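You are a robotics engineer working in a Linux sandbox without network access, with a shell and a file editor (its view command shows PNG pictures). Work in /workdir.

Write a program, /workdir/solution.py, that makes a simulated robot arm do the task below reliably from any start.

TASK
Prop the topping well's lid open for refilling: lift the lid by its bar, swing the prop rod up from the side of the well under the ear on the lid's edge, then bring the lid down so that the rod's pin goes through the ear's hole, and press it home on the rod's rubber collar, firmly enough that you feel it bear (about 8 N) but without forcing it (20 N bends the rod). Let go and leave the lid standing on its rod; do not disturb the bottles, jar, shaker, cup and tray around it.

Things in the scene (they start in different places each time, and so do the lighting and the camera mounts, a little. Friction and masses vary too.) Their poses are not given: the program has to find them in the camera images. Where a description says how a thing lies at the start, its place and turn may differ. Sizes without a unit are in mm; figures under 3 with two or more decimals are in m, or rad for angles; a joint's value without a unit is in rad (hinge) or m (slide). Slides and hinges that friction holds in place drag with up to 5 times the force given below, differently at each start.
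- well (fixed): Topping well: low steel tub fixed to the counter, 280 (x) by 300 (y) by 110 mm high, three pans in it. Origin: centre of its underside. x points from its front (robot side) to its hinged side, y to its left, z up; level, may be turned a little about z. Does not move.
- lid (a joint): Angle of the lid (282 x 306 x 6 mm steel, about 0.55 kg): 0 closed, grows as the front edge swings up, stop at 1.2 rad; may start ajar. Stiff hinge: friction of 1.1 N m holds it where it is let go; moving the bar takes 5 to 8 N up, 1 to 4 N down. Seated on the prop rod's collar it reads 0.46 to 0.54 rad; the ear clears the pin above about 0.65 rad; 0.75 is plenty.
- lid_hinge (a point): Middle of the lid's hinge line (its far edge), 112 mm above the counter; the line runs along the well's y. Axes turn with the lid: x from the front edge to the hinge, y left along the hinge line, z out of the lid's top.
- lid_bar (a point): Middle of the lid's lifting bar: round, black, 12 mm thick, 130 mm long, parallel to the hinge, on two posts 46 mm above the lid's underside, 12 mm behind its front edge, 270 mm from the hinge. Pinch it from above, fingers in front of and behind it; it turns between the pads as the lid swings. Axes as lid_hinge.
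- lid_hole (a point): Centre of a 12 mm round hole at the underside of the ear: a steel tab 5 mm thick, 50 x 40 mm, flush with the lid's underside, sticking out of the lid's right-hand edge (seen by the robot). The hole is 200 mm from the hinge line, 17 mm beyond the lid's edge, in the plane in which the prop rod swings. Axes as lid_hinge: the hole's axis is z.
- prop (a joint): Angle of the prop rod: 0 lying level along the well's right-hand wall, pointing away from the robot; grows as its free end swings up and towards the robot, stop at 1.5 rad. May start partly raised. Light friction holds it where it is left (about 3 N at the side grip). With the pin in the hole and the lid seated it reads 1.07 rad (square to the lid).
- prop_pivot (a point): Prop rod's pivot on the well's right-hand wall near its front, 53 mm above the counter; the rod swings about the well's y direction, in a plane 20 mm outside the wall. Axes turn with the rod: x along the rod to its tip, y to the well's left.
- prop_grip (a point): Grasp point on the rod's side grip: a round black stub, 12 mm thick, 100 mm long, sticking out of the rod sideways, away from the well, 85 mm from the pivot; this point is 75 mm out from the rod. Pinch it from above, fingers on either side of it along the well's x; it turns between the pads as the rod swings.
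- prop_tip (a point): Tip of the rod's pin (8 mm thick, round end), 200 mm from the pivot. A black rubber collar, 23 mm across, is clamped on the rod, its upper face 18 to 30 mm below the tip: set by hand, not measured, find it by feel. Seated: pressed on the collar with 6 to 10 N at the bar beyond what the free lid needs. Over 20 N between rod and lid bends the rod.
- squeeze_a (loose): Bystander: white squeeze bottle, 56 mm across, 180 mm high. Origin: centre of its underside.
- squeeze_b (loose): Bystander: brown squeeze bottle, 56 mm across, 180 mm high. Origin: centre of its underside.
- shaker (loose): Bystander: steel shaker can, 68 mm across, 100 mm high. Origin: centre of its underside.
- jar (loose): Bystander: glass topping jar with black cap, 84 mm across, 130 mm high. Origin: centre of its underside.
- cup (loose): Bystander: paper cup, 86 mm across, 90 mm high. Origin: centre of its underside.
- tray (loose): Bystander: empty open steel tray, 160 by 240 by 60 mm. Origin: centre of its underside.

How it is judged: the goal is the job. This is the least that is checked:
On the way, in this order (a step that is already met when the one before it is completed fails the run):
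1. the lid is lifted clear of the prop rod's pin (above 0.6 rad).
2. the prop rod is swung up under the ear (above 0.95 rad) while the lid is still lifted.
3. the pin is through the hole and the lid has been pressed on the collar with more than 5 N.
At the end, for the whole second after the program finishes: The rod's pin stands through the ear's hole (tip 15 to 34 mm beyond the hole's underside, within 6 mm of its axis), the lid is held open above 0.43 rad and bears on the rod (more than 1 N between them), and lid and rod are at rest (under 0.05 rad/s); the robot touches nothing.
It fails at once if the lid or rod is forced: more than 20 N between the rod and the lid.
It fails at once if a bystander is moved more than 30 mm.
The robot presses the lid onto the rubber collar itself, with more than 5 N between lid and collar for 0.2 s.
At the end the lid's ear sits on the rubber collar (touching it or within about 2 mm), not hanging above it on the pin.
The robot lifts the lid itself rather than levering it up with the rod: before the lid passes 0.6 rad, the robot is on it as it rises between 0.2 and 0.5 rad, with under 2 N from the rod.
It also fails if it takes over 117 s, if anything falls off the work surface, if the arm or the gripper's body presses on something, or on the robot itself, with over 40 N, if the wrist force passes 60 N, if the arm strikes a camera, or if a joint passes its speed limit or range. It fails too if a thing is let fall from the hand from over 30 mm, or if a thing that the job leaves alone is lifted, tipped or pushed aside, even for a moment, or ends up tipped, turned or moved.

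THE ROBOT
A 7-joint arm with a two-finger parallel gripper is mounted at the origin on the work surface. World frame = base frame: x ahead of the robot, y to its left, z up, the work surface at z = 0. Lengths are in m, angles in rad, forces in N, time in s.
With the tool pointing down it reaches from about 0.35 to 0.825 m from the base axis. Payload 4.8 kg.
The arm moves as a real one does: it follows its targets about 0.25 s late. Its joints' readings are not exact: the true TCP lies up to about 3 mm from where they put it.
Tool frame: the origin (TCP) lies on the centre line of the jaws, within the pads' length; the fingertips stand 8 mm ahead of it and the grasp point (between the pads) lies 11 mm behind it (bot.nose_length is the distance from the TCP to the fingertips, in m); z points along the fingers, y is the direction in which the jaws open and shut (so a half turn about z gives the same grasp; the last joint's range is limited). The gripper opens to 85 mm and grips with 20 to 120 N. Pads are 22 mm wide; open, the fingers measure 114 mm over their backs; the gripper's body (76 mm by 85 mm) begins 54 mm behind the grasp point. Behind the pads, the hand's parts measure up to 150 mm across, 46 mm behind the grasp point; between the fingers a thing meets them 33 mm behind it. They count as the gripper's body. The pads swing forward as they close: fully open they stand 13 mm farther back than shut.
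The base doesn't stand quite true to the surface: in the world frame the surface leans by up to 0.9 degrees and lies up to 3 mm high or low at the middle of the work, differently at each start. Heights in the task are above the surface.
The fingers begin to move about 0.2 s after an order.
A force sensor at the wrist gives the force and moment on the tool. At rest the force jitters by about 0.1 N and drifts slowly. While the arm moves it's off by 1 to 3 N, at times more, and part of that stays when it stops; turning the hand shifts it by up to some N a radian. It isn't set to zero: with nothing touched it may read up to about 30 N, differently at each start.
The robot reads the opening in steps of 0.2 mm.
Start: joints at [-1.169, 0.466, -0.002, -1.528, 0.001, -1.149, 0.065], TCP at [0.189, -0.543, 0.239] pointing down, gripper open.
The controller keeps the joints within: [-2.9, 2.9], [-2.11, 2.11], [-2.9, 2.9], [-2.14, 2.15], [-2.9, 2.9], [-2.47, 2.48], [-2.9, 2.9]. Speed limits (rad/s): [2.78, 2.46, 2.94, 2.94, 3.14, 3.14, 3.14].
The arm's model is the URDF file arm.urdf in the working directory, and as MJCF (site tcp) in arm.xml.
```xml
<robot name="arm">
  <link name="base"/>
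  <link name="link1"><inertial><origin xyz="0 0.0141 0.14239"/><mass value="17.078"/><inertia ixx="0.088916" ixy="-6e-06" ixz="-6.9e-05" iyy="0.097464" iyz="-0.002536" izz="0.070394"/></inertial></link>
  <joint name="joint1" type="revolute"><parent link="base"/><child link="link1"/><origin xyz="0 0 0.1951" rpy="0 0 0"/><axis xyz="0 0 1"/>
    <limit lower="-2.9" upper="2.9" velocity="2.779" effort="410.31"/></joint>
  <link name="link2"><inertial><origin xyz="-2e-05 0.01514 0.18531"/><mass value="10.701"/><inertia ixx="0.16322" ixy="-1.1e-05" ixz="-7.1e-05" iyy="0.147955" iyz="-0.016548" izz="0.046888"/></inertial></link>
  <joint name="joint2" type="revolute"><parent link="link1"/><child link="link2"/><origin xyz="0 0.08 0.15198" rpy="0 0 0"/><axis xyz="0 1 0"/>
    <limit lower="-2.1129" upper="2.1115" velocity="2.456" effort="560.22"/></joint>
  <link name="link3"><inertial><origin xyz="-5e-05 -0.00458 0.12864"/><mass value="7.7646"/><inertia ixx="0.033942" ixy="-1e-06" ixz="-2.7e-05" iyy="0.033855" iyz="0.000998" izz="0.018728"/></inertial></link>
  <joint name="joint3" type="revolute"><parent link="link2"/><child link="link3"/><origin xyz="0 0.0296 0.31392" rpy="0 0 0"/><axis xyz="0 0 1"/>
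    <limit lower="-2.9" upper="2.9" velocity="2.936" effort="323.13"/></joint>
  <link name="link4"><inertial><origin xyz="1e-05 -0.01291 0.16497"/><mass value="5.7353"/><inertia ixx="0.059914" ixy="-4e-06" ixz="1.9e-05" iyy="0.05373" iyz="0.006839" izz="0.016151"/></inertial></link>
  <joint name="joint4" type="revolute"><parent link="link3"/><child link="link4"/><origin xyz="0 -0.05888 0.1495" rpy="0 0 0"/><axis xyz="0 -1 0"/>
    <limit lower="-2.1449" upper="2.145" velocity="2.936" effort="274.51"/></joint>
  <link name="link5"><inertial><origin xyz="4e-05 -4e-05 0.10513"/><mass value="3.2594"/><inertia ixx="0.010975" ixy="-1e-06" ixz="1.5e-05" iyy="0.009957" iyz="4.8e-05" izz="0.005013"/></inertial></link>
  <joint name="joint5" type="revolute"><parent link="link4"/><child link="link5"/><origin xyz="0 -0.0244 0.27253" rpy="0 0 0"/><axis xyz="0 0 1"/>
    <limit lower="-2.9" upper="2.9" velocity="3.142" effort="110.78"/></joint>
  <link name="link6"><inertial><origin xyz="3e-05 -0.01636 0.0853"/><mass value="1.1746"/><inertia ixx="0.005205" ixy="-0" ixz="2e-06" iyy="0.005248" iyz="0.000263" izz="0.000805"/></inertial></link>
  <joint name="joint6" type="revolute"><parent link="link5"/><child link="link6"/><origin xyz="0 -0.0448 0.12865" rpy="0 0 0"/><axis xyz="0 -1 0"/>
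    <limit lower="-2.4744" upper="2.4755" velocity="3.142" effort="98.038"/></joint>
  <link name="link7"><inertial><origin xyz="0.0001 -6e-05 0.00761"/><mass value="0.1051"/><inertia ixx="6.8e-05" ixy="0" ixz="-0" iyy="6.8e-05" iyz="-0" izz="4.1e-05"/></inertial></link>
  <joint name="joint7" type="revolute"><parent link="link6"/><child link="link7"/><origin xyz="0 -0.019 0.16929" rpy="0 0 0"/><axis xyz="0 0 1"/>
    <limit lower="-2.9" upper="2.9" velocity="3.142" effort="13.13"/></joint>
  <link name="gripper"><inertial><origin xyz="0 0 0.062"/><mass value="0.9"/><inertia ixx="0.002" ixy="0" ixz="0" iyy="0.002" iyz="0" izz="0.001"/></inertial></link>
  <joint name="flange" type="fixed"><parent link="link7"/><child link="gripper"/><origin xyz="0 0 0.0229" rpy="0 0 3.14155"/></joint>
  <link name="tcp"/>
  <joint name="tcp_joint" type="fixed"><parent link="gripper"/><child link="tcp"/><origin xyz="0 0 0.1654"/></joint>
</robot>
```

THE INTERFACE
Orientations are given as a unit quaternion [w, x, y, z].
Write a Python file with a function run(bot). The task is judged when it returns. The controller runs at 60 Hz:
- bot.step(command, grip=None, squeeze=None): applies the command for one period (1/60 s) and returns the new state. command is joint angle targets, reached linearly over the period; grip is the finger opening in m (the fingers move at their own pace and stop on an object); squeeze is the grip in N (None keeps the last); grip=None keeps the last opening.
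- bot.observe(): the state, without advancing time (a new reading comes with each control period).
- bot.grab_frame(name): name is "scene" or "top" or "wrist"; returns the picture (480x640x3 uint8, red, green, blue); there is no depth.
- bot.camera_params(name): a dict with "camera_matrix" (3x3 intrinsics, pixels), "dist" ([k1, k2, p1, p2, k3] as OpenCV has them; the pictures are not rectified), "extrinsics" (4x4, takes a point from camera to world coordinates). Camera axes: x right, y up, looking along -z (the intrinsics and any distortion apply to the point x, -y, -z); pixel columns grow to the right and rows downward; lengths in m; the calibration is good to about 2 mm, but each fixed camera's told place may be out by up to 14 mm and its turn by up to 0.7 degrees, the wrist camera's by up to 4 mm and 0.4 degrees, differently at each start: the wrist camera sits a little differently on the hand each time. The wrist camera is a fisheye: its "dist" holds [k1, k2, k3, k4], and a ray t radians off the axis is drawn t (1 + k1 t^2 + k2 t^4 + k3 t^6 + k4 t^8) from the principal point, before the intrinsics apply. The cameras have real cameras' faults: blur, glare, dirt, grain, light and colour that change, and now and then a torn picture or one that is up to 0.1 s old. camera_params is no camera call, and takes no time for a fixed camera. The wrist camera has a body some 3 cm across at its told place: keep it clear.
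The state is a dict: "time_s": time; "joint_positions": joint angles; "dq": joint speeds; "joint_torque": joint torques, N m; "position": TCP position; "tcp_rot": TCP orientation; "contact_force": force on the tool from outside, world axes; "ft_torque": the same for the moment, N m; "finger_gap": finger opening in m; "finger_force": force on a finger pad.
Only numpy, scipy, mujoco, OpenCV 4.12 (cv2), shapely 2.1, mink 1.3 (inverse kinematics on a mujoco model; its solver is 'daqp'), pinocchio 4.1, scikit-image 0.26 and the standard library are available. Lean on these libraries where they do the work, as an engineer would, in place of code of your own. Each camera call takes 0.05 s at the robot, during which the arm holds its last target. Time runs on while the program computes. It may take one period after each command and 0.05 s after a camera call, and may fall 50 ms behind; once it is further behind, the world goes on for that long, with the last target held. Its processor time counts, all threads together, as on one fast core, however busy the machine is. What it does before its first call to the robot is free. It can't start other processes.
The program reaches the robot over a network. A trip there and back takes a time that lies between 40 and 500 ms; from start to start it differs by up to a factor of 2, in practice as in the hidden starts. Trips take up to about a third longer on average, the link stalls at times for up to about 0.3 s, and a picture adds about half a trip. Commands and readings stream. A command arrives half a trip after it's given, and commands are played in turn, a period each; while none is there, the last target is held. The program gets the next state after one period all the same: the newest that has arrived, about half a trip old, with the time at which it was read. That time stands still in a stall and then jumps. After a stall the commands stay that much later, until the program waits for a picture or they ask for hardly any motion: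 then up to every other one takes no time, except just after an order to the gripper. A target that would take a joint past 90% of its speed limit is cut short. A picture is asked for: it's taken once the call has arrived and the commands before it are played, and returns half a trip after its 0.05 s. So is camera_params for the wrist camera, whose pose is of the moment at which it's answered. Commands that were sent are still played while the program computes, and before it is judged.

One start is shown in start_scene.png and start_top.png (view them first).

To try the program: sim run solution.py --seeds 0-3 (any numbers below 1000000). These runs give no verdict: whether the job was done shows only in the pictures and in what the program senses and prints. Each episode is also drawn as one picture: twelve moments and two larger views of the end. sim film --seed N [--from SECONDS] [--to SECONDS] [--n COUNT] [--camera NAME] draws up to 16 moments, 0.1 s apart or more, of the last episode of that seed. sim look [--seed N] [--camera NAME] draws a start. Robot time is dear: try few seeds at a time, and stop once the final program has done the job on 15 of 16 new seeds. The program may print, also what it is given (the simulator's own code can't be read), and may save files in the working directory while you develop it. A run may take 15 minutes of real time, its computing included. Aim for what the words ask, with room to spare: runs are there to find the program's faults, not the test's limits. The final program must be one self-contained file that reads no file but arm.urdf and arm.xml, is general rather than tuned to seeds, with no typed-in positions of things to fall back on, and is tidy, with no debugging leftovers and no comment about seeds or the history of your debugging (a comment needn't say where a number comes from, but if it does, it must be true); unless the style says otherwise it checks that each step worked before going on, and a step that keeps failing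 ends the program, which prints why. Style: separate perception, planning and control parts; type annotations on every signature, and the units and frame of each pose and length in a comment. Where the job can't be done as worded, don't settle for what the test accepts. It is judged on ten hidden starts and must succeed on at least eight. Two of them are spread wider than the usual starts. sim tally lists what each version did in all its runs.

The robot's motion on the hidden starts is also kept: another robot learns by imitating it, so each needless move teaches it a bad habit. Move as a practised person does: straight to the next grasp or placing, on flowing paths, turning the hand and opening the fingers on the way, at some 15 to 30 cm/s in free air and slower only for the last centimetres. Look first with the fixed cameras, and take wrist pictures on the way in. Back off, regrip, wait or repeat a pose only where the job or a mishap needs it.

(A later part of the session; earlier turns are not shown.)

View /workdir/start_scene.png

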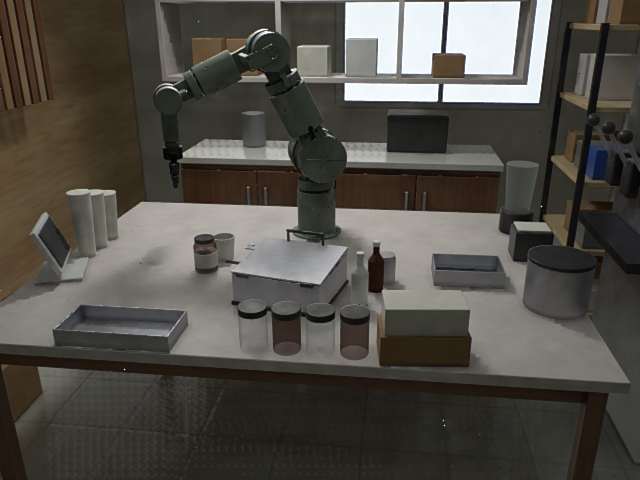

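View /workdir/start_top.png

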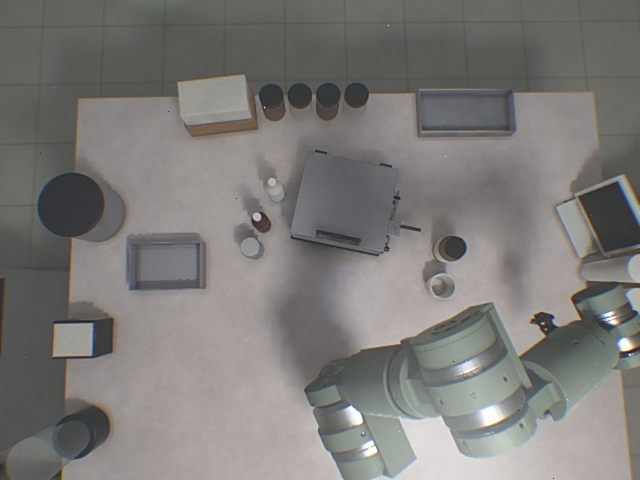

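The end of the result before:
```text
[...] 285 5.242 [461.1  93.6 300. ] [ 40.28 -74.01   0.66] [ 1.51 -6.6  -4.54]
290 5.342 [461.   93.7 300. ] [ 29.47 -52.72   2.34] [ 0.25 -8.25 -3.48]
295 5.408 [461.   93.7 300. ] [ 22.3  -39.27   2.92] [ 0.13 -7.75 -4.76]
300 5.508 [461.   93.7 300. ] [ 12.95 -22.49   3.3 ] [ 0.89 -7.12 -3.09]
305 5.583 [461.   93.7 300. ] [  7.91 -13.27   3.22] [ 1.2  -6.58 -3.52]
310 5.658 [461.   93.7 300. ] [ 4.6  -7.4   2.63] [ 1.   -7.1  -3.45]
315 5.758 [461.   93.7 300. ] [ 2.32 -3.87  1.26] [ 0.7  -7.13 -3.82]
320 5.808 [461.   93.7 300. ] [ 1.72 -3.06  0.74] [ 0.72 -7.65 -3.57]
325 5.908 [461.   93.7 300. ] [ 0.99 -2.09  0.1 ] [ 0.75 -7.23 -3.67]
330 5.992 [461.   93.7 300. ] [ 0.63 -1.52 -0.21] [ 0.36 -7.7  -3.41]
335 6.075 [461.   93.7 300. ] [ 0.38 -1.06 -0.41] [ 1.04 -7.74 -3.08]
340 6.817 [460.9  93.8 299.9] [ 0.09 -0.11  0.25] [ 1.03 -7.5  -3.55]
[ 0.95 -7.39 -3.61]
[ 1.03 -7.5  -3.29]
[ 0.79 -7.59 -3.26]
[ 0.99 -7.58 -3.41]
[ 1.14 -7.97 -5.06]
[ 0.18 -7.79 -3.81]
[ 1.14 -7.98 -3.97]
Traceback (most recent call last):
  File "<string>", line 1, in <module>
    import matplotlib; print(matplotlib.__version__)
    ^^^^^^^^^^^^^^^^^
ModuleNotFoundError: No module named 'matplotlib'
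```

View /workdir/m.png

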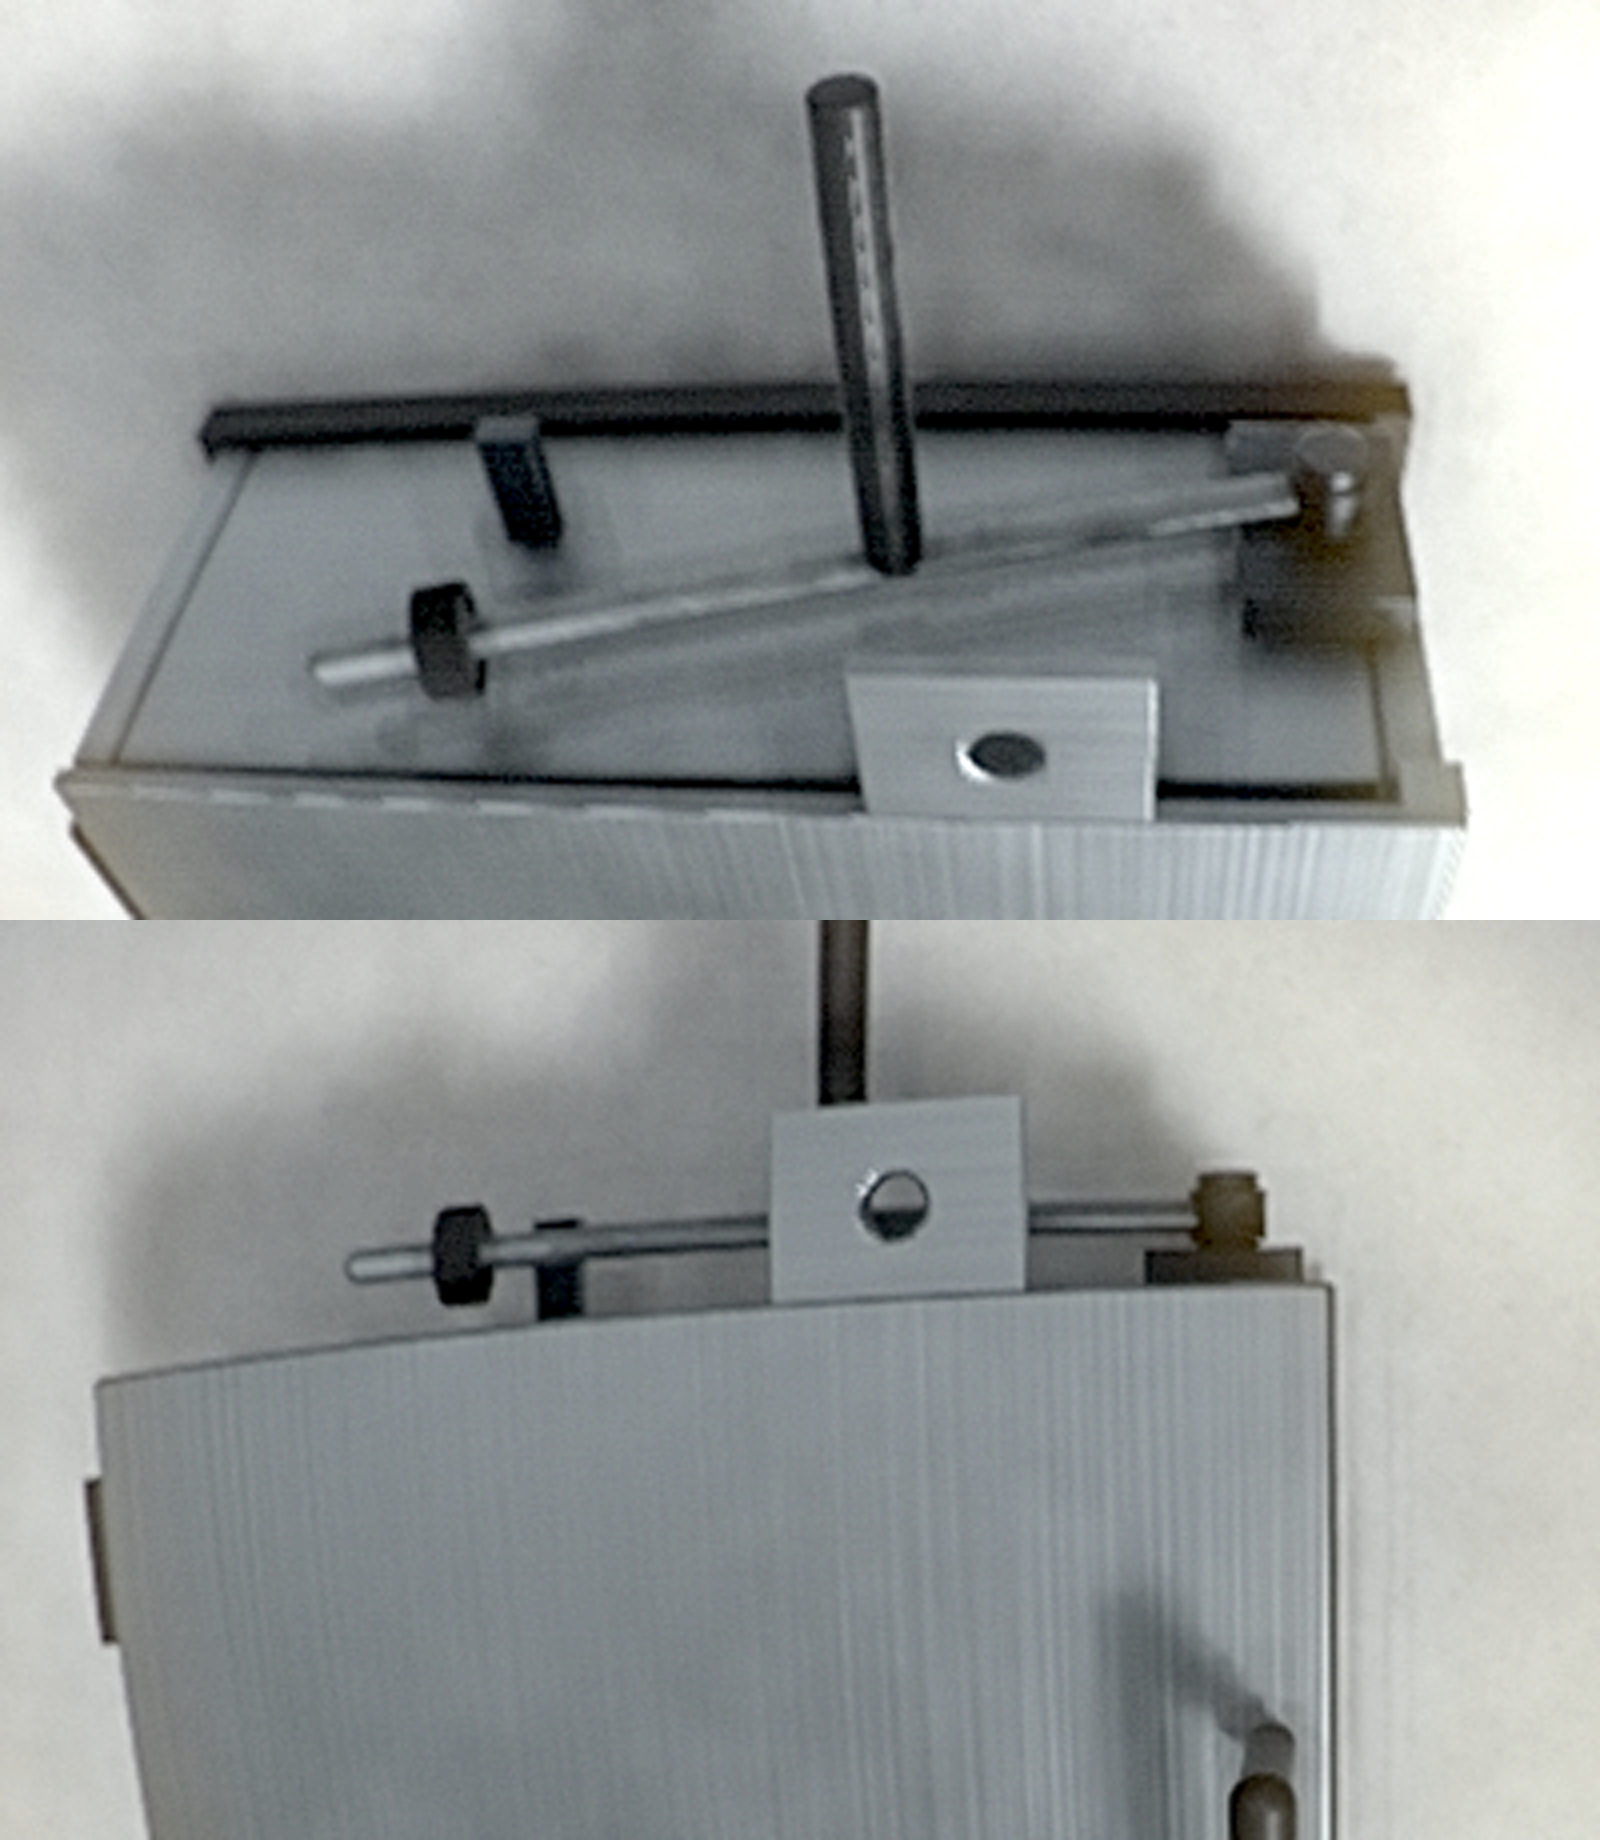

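```bash
cd /workdir; cat > t3.py <<'E'
import cv2,numpy as np,pickle
o,l=pickle.load(open('d/survey1.pkl','rb'))
g=lambda im:(255*(im[:,:,::-1]/150.).clip(0,1)**.6).astype('u1')
z=lambda i,x,y:cv2.resize(g(o[i]['img'][y:y+230,x:x+500]),None,fx=4,fy=4,interpolation=cv2.INTER_CUBIC)
cv2.imwrite('m.png',np.vstack([z(6,100,100),z(5,100,110)]))
cv2.imwrite('m2.png',np.vstack([z(2,0,60),z(2,0,250)]))
E
python t3.py
```

View /workdir/m.png

View /workdir/m2.png

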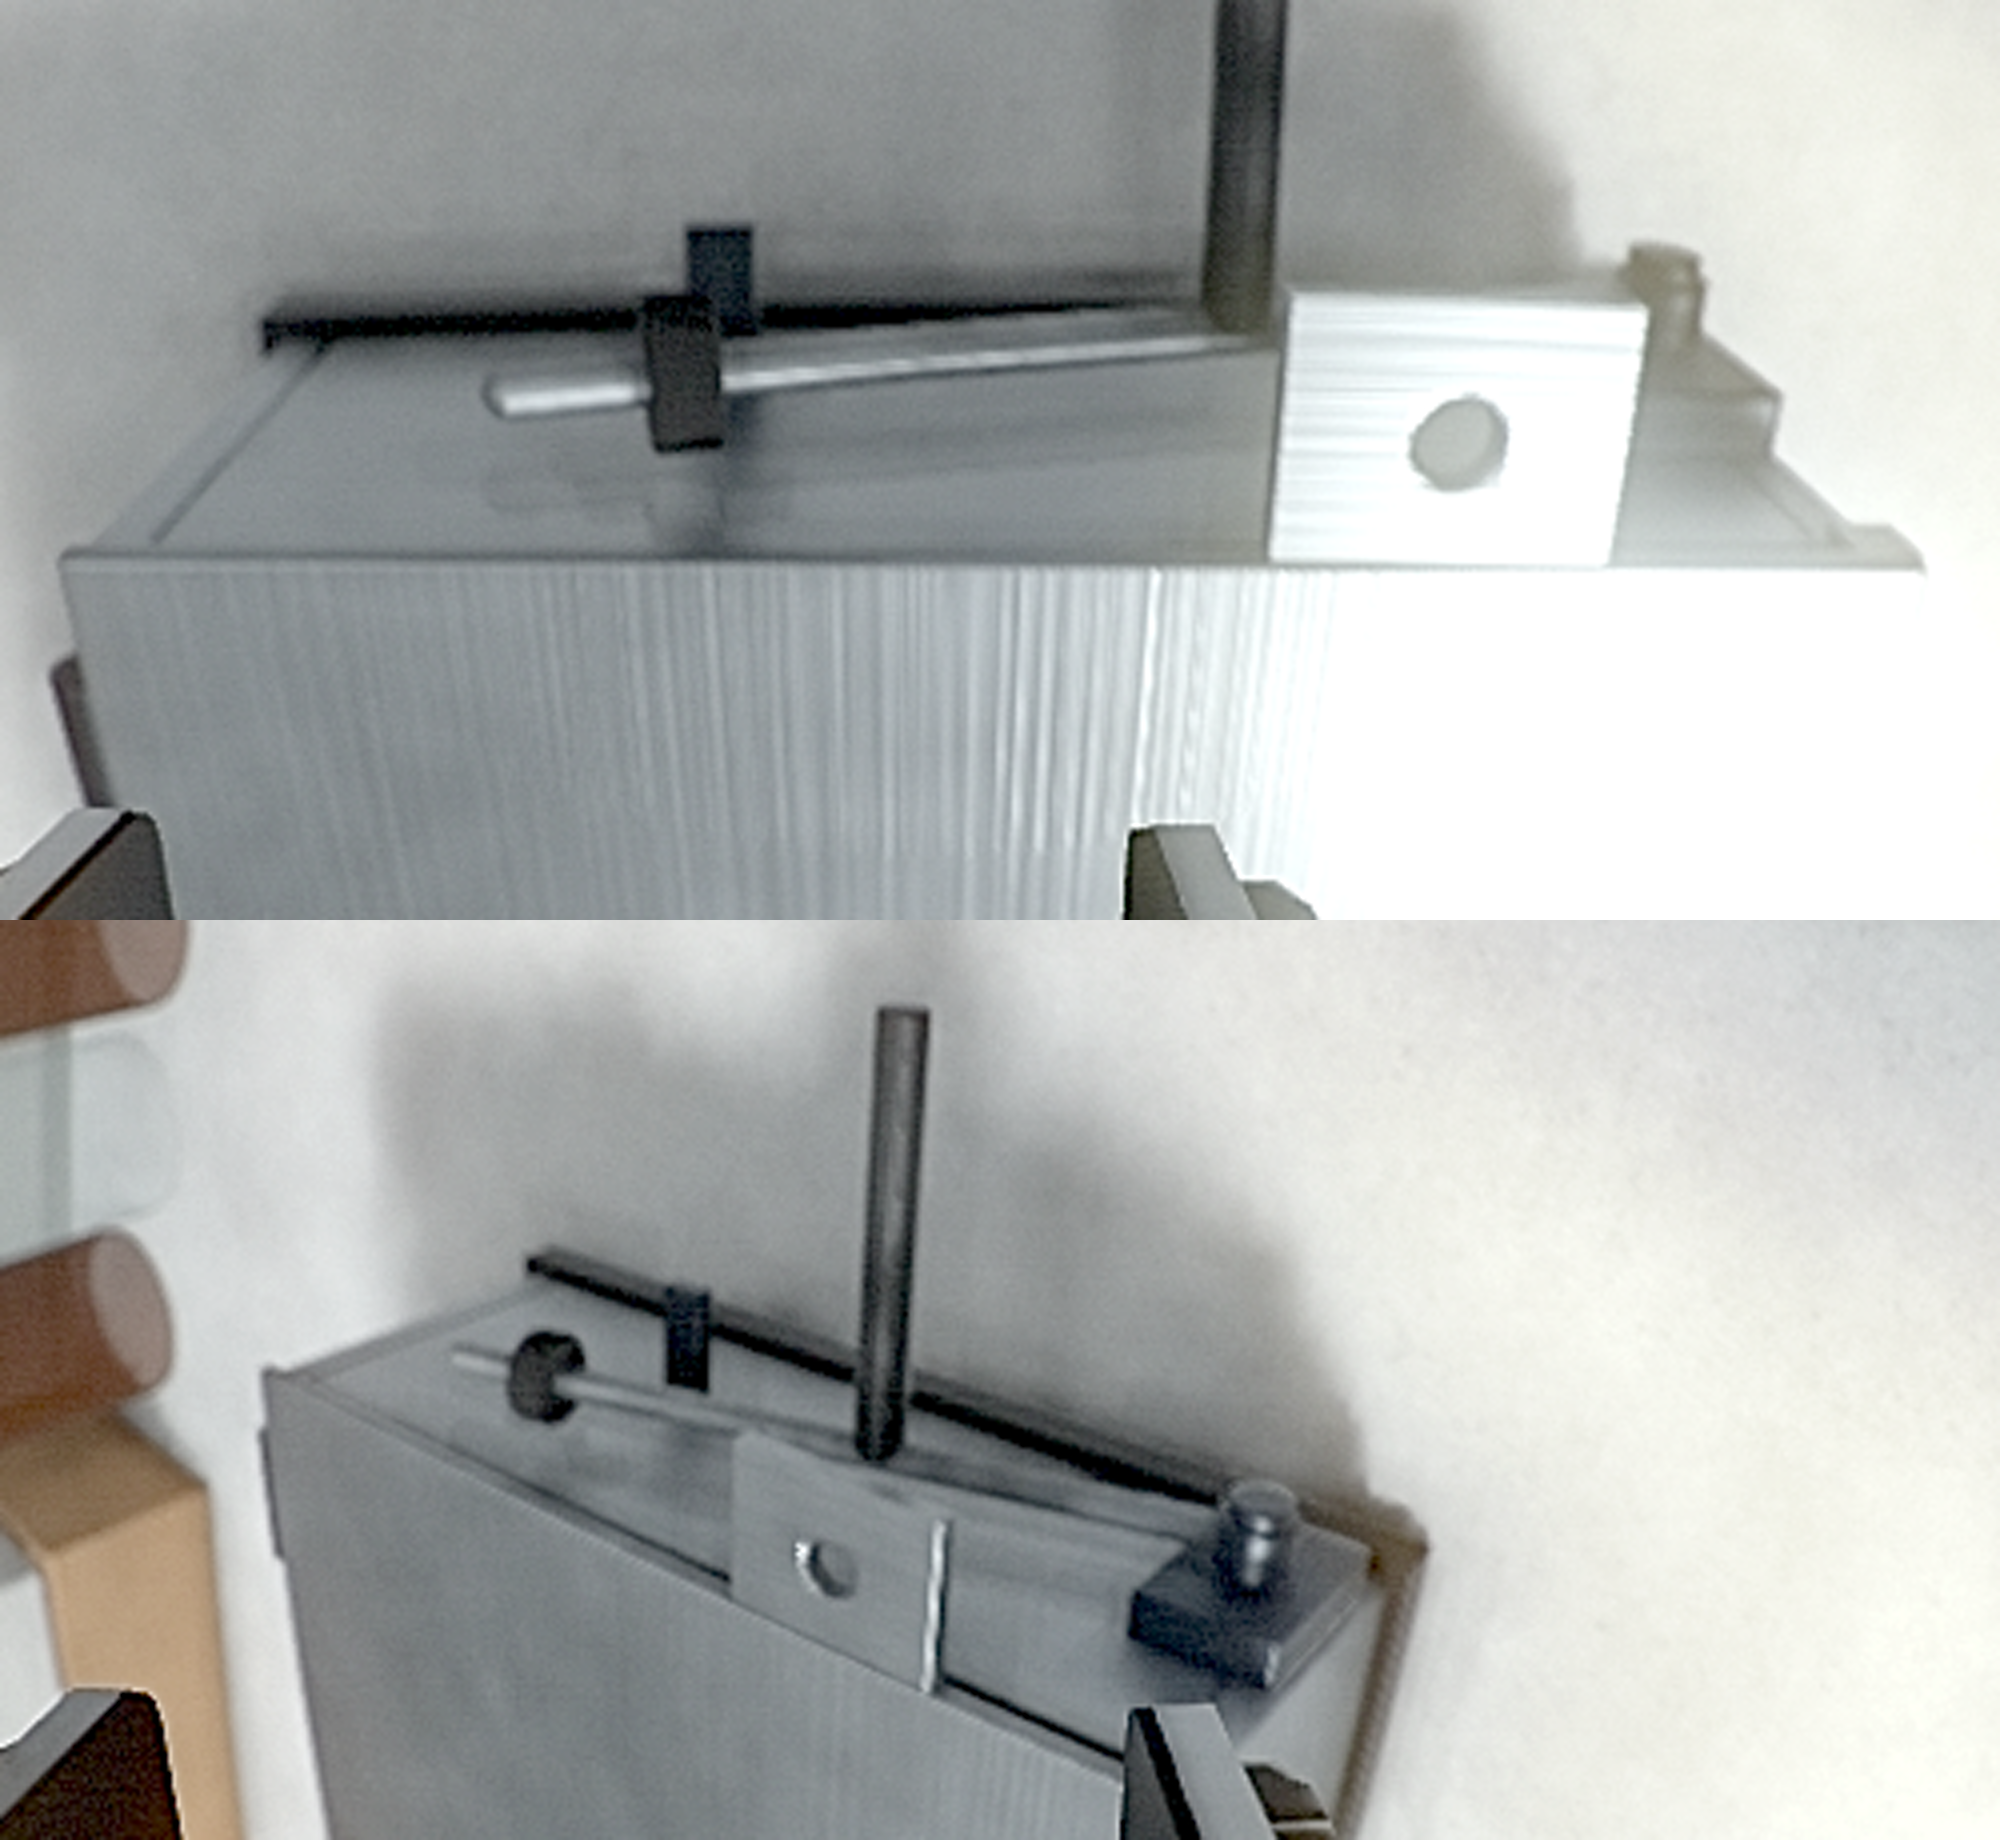

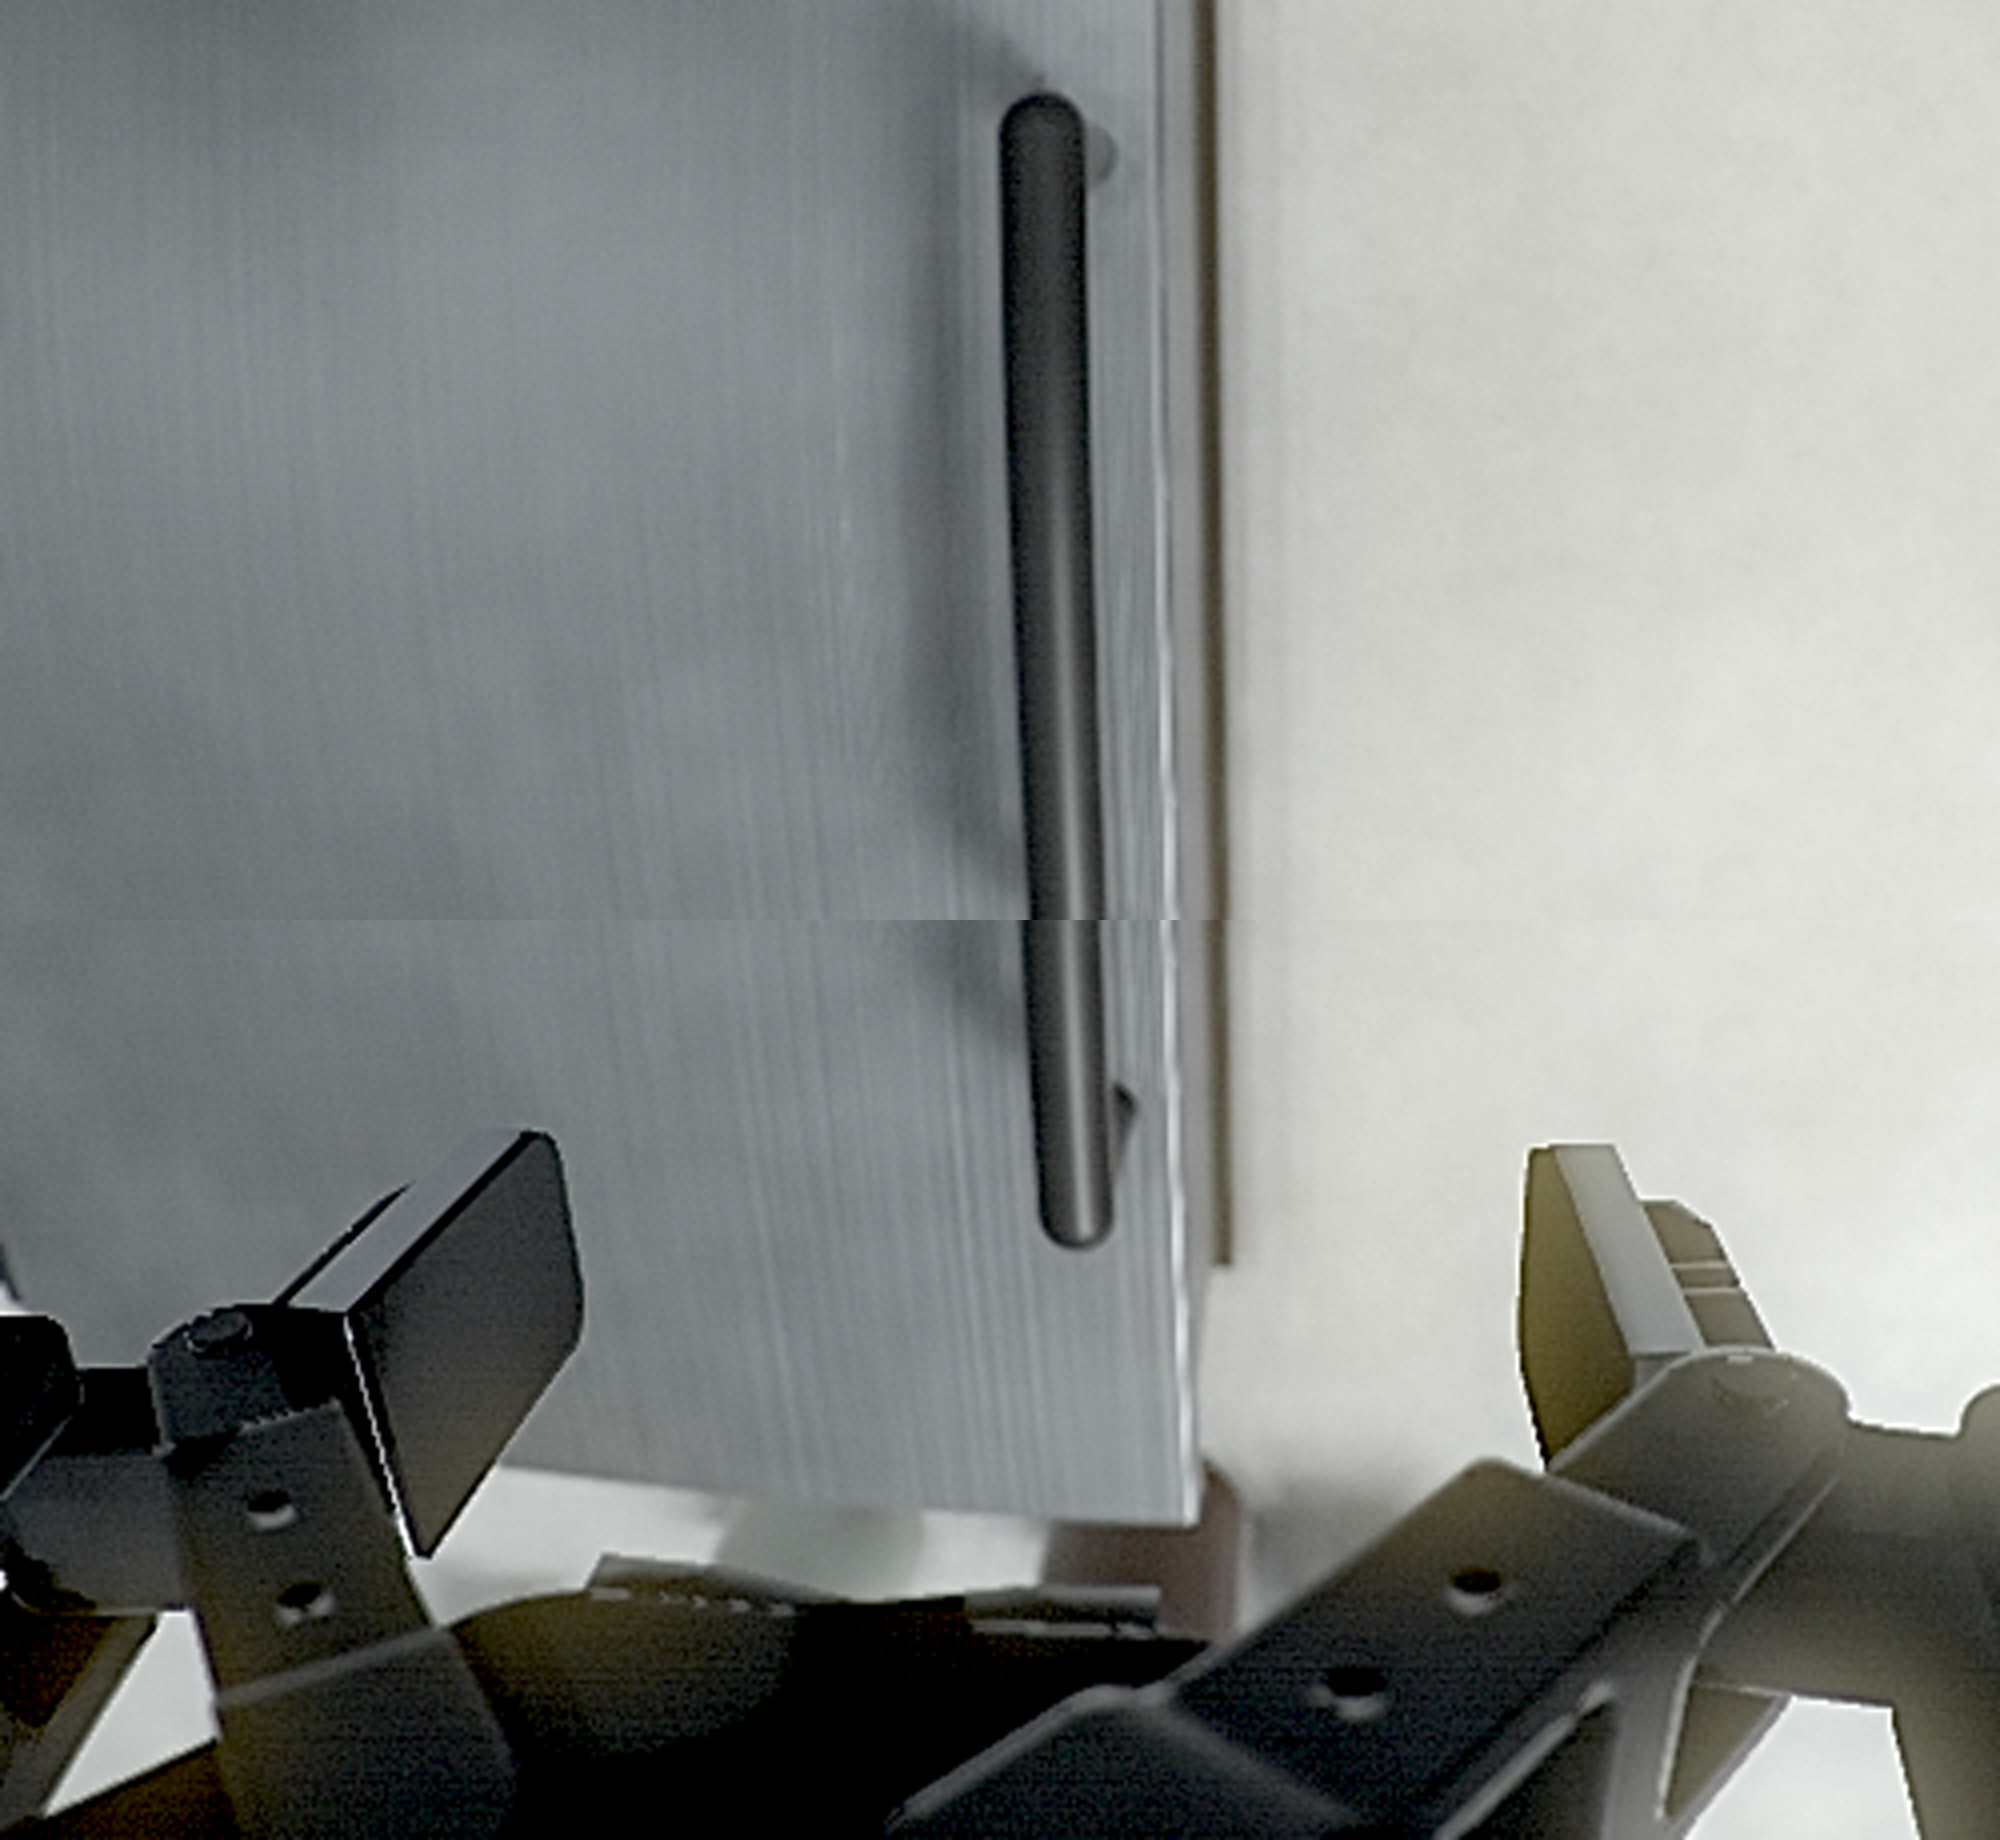

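```bash
cd /workdir; cat > t4.py <<'E'
import cv2,numpy as np,pickle
from scipy.optimize import least_squares
from scipy.spatial.transform import Rotation as R
o,l=pickle.load(open('d/survey1.pkl','rb'))
off={4:(50,70,0),1:(0,30,920),6:(100,100,0),5:(100,110,920),2:(0,60,0),22:(0,250,920)}
obs={
'lidRB':{4:(58,785),1:(97,1384),6:(63,568),5:(263,1378)},
'lidRF':{4:(1465,823),1:(1331,1286),6:(1925,572)},
'lidLF':{22:(1186,1524)},
'earOB':{4:(845,676),1:(773,1113),6:(1291,293),5:(735,1437)},
'earOF':{4:(1157,682),1:(1023,1097),6:(1647,308),5:(935,1522)},
'earIB':{4:(866,815),1:(772,1300),6:(1271,560),5:(730,1597)},
'earIF':{4:(1148,820),1:(1026,1290),6:(1610,566),5:(922,1690)},
'hole':{4:(1001,757),1:(893,1207),6:(1460,443),5:(824,1568)},
'stubend':{4:(843,95),5:(903,1010)},
'tip':{4:(307,668),1:(345,1268),6:(484,396),5:(450,1355)},
'collar':{4:(448,640),1:(463,1255),6:(680,373),5:(547,1377)},
'boss':{4:(1331,447),1:(1226,1175),6:(1665,255),5:(1261,1502)},
'plateTB':{4:(1247,597),1:(1146,1251),5:(1131,1603)},
'plateTF':{4:(1415,600),1:(1300,1250),6:(1781,398),5:(1272,1645)},
'plateBF':{4:(1402,420),5:(1370,1548)},
'pegTB':{4:(478,440),1:(536,1221),6:(688,230),5:(665,1294)},
'pegTF':{4:(536,438),1:(582,1220),6:(752,228),5:(708,1302)},
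'footTB':{4:(200,435),6:(263,322),5:(528,1263)},
'footTF':{4:(1411,410),5:(1420,1550)},
'barR':{1:(1262,1803),2:(1042,134)},
'barL':{22:(1076,1215)},
'hingeR':{1:(85,1482),6:(52,675),4:(72,830),5:(258,1432)},
}
def ray(v,uv):
    x,y,y0=off[v]; v=2 if v==22 else v; p=o[v]['p']
    px=(np.array([uv[0],uv[1]-y0])+.5)/4-.5+(x,y)
    n=cv2.fisheye.undistortPoints(px[None,None],p['camera_matrix'],p['dist'])[0,0]
    d=np.array([n[0],-n[1],-1]);return p['extrinsics'],d/np.linalg.norm(d)
def tri(m):
    M=np.eye(4);M[:3,:3]=R.from_rotvec(m[:3]).as_matrix();M[:3,3]=m[3:6];P={};res=[]
    for k,v in obs.items():
        if len(v)<2: continue
        A=[];b=[]
        for i,uv in v.items():
            E,d=ray(i,uv);E=E@M;d=E[:3,:3]@d;N=np.eye(3)-np.outer(d,d);A.append(N);b.append(N@E[:3,3])
        A=np.vstack(A);b=np.hstack(b);x=np.linalg.lstsq(A,b)[0];P[k]=x;res+=list((A@x-b)/.0004)
    return P,np.r_[res,m[:3]/.004,m[3:6]/.0025],M
r=least_squares(lambda m:tri(m)[1],np.zeros(6),loss='soft_l1');print(r.x,np.std(r.fun));P,_,M=tri(r.x)
def f(w):
    Rw=R.from_rotvec([w[3],w[4],0]).as_matrix()@R.from_euler('z',w[5]).as_matrix();L=R.from_euler('y',w[6]).as_matrix();Q=R.from_euler('y',-w[7]).as_matrix()
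    lid=lambda p:Rw@(L@p+[.14,0,.112])+w[:3]; rod=lambda p:Rw@(Q@p+[-.12,-.17,.053])+w[:3]
    return np.r_[lid([0,-.153,.006])-P['lidRB'],lid([-.282,-.153,.006])-P['lidRF'],lid([-.2,-.17,.005])-P['hole'],rod([.2,0,0])-P['tip'],(rod([.085,-.1,0])-P['stubend'])*[1,.3,1],(rod([0,-.01,0])-P['boss'])*[1,.1,1],(lid([-.27,-.065,.046])-P['barR'])*[1,.1,.3]]*1000,Rw,L,Q
r=least_squares(lambda w:f(w)[0],[.537,.213,0,0,0,.218,0,.2]);print(r.x.round(4),r.fun.round(1));_,Rw,L,Q=f(r.x)
for k,x in P.items():
    w=Rw.T@(x-r.x[:3]);print(k,(w*1000).round(1),'lid',(L.T@(w-[.14,0,.112])*1000).round(1),'rod',(Q.T@(w-[-.12,-.17,.053])*1000).round(1))
E
python t4.py
```

```text
[ 0.00905824  0.00227544  0.00476021  0.00428176 -0.00155313 -0.00212434] 1.0543821072624753
[ 0.5473  0.1943 -0.0037 -0.0159  0.0109  0.23    0.0128  0.2482] [ 2.9 -0.7 -0.  -1.2 -0.7  0.8 -0.8  0.7 -0.9  0.3  0.8  0.1  1.  -0.5
  0.2 -1.  -0.1 -0.2 -1.1  0.1  0. ]
lidRB [ 137.5 -151.7  118. ] lid [  -2.6 -151.7    6. ] rod [ 2.655e+02  1.830e+01 -2.000e-01]
lidRF [-140.6 -152.6  120.8] lid [-280.7 -152.6    5.2] rod [-3.3 17.4 70.8]
earOB [ -35.2 -190.6  119.3] lid [-175.3 -190.6    5.1] rod [ 98.5 -20.6  43.5]
earOF [ -84.3 -190.5  120.5] lid [-224.4 -190.5    5.6] rod [ 51.2 -20.5  56.6]
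earIB [ -34.9 -154.2  120.5] lid [-175.  -154.2    6.3] rod [99.  15.8 44.5]
earIF [ -84.3 -153.7  121.1] lid [-224.4 -153.7    6.3] rod [51.4 16.3 57.3]
hole [ -59.3 -170.9  120.5] lid [-199.4 -170.9    5.9] rod [75.4 -0.9 50.5]
stubend [ -38.2 -268.1   73.7] lid [-177.7 -268.1  -40.5] rod [ 84.4 -98.1   0. ]
tip [  73.4 -170.8  102. ] lid [ -66.4 -170.8  -10.9] rod [199.5  -0.8  -0. ]
collar [  46.  -170.7   94.7] lid [ -93.8 -170.7  -18.5] rod [171.1  -0.7  -0.4]
boss [-118.8 -179.6   53.2] lid [-258.1 -179.6  -62.1] rod [ 1.2 -9.6 -0.1]
plateTB [-103.2 -161.4   76.3] lid [-242.7 -161.4  -38.8] rod [22.   8.6 18.4]
plateTF [-134.8 -161.8   75.4] lid [-274.4 -161.8  -40.1] rod [-8.9  8.2 25.4]
plateBF [-137.1 -164.5   28.5] lid [-276.  -164.5  -87.1] rod [-22.6   5.5 -19.6]
pegTB [  49.7 -179.3   49.4] lid [ -89.5 -179.3  -63.7] rod [163.6  -9.3 -45.1]
pegTF [  38.4 -178.4   46.5] lid [-100.7 -178.4  -66.8] rod [152.   -8.4 -45.2]
footTB [ 143.9 -152.7   11.9] lid [   5.2 -152.7 -100. ] rod [ 245.7   17.3 -104.7]
footTF [-143.  -157.4   13.3] lid [-281.7 -157.4 -102.3] rod [-32.   12.6 -32.9]
barR [-128.6  -66.4  161.3] lid [-269.2  -66.4   45.9] rod [ 18.3 103.6 107.1]
hingeR [ 147.6 -130.2  114.4] lid [   7.5 -130.2    2.5] rod [274.5  39.8  -6.2]
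```

```bash
cd /workdir; cat > t5.py <<'E'
import numpy as np,pickle
from scipy.optimize import least_squares
from scipy.signal import lsim
o,l=pickle.load(open('d/survey1.pkl','rb'))
for a,b in[(0,229),(229,338),(338,447),(447,586)]:
  Q=np.array([x[0] for x in l[a:b]]);t=np.array([x[1]['time_s'] for x in l[a:b]]);M=np.array([x[1]['joint_positions'] for x in l[a:b]])
  tc=t[0]+np.arange(len(Q))/60
  for j in range(7):
    if np.ptp(Q[:,j])<.08: continue
    def f(p):
        y=lsim(([1],[p[2],p[1],1]),Q[:,j]-Q[0,j],tc-tc[0])[1]
        return (np.interp(t-p[0],tc,y)+Q[0,j]-M[:,j])*1000
    r=least_squares(f,[.3,.15,.005],bounds=([0,0.01,1e-5],[1,1,1]));print(a,j,r.x.round(4),r.fun.std().round(2),np.ptp(Q[:,j]).round(2))
E
python t5.py; for s in $(seq 10 39); do sim look --seed $s --camera top >/dev/null; done; ls pics | wc -l
```

```text
0 0 [0.2075 0.2105 0.0148] 0.69 0.93
0 1 [0.025  0.3561 0.0831] 3.17 0.29
0 2 [0.3107 0.1392 0.    ] 1.23 0.32
0 3 [0.0342 0.3671 0.0788] 3.8 0.3
0 4 [0.3418 0.2182 0.0246] 1.11 0.09
0 5 [0.3583 0.138  0.    ] 1.24 0.13
0 6 [0.1901 0.2309 0.0152] 0.35 1.38
229 0 [0.3157 0.1813 0.0079] 0.91 0.2
229 1 [0.4894 0.01   0.0007] 0.67 0.14
229 3 [0.3914 0.1223 0.    ] 1.48 0.17
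229 6 [0.2648 0.235  0.0161] 0.59 0.25
338 0 [0.2648 0.2331 0.0161] 0.98 0.16
338 3 [0.2541 0.2415 0.0177] 0.78 0.15
338 5 [0.2225 0.2773 0.0256] 0.58 0.14
338 6 [0.2223 0.2789 0.026 ] 1.07 0.24
447 0 [0.3667 0.1345 0.001 ] 1.05 0.37
447 1 [0.3945 0.1022 0.    ] 1.48 0.25
447 2 [0.3825 0.1262 0.    ] 0.75 0.11
447 3 [0.4    0.1303 0.0004] 1.65 0.25
447 6 [0.2967 0.2015 0.0087] 0.42 0.46
38
```

```bash
cd /workdir; python -c "
import cv2,numpy as np
im=[cv2.imread(f'pics/look_{i}.png')[110:360,170:490] for i in range(8,38)]
cv2.imwrite('m.png',np.vstack([np.hstack(im[i:i+6]) for i in range(0,30,6)]))"
```

View /workdir/m.png

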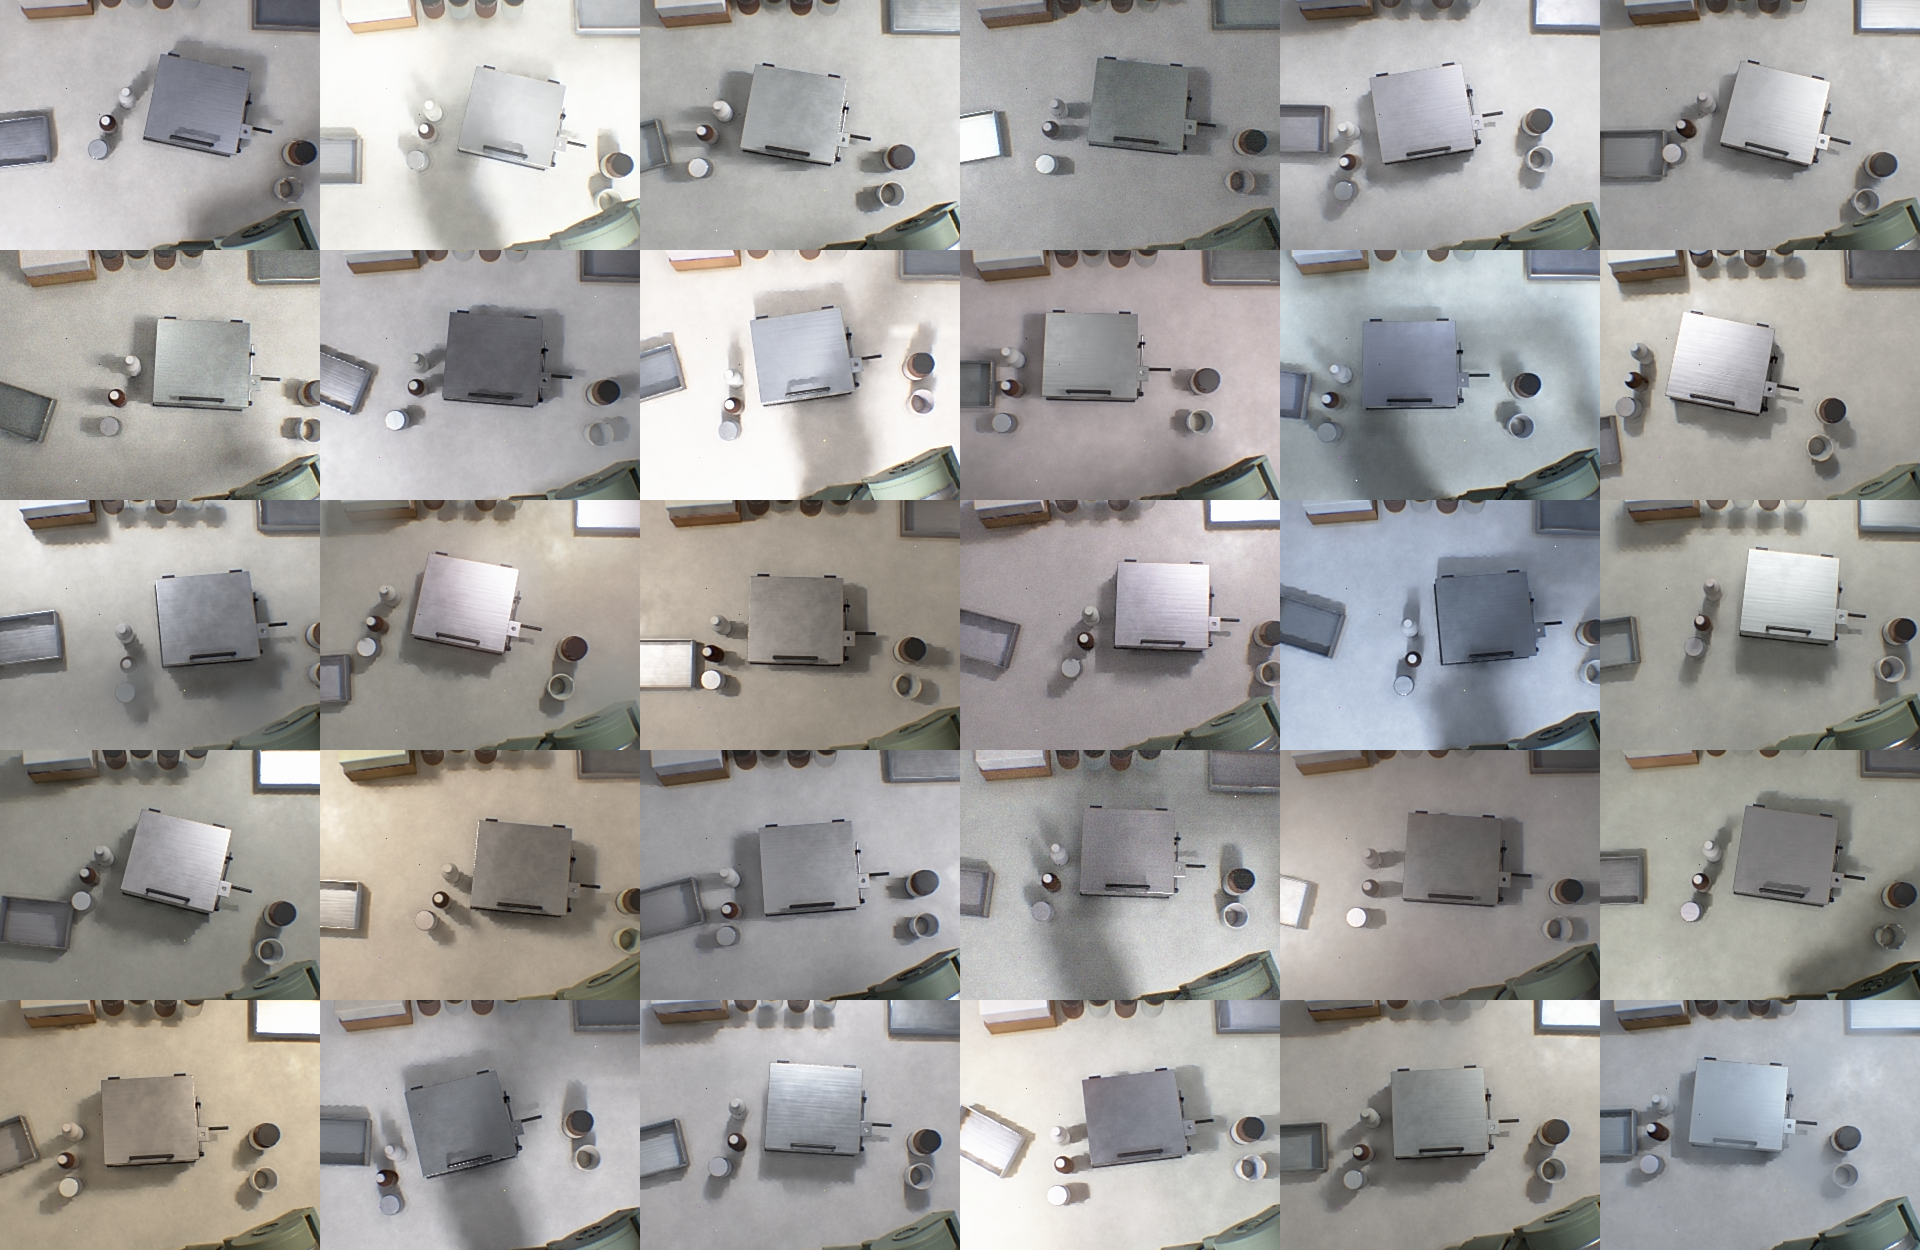

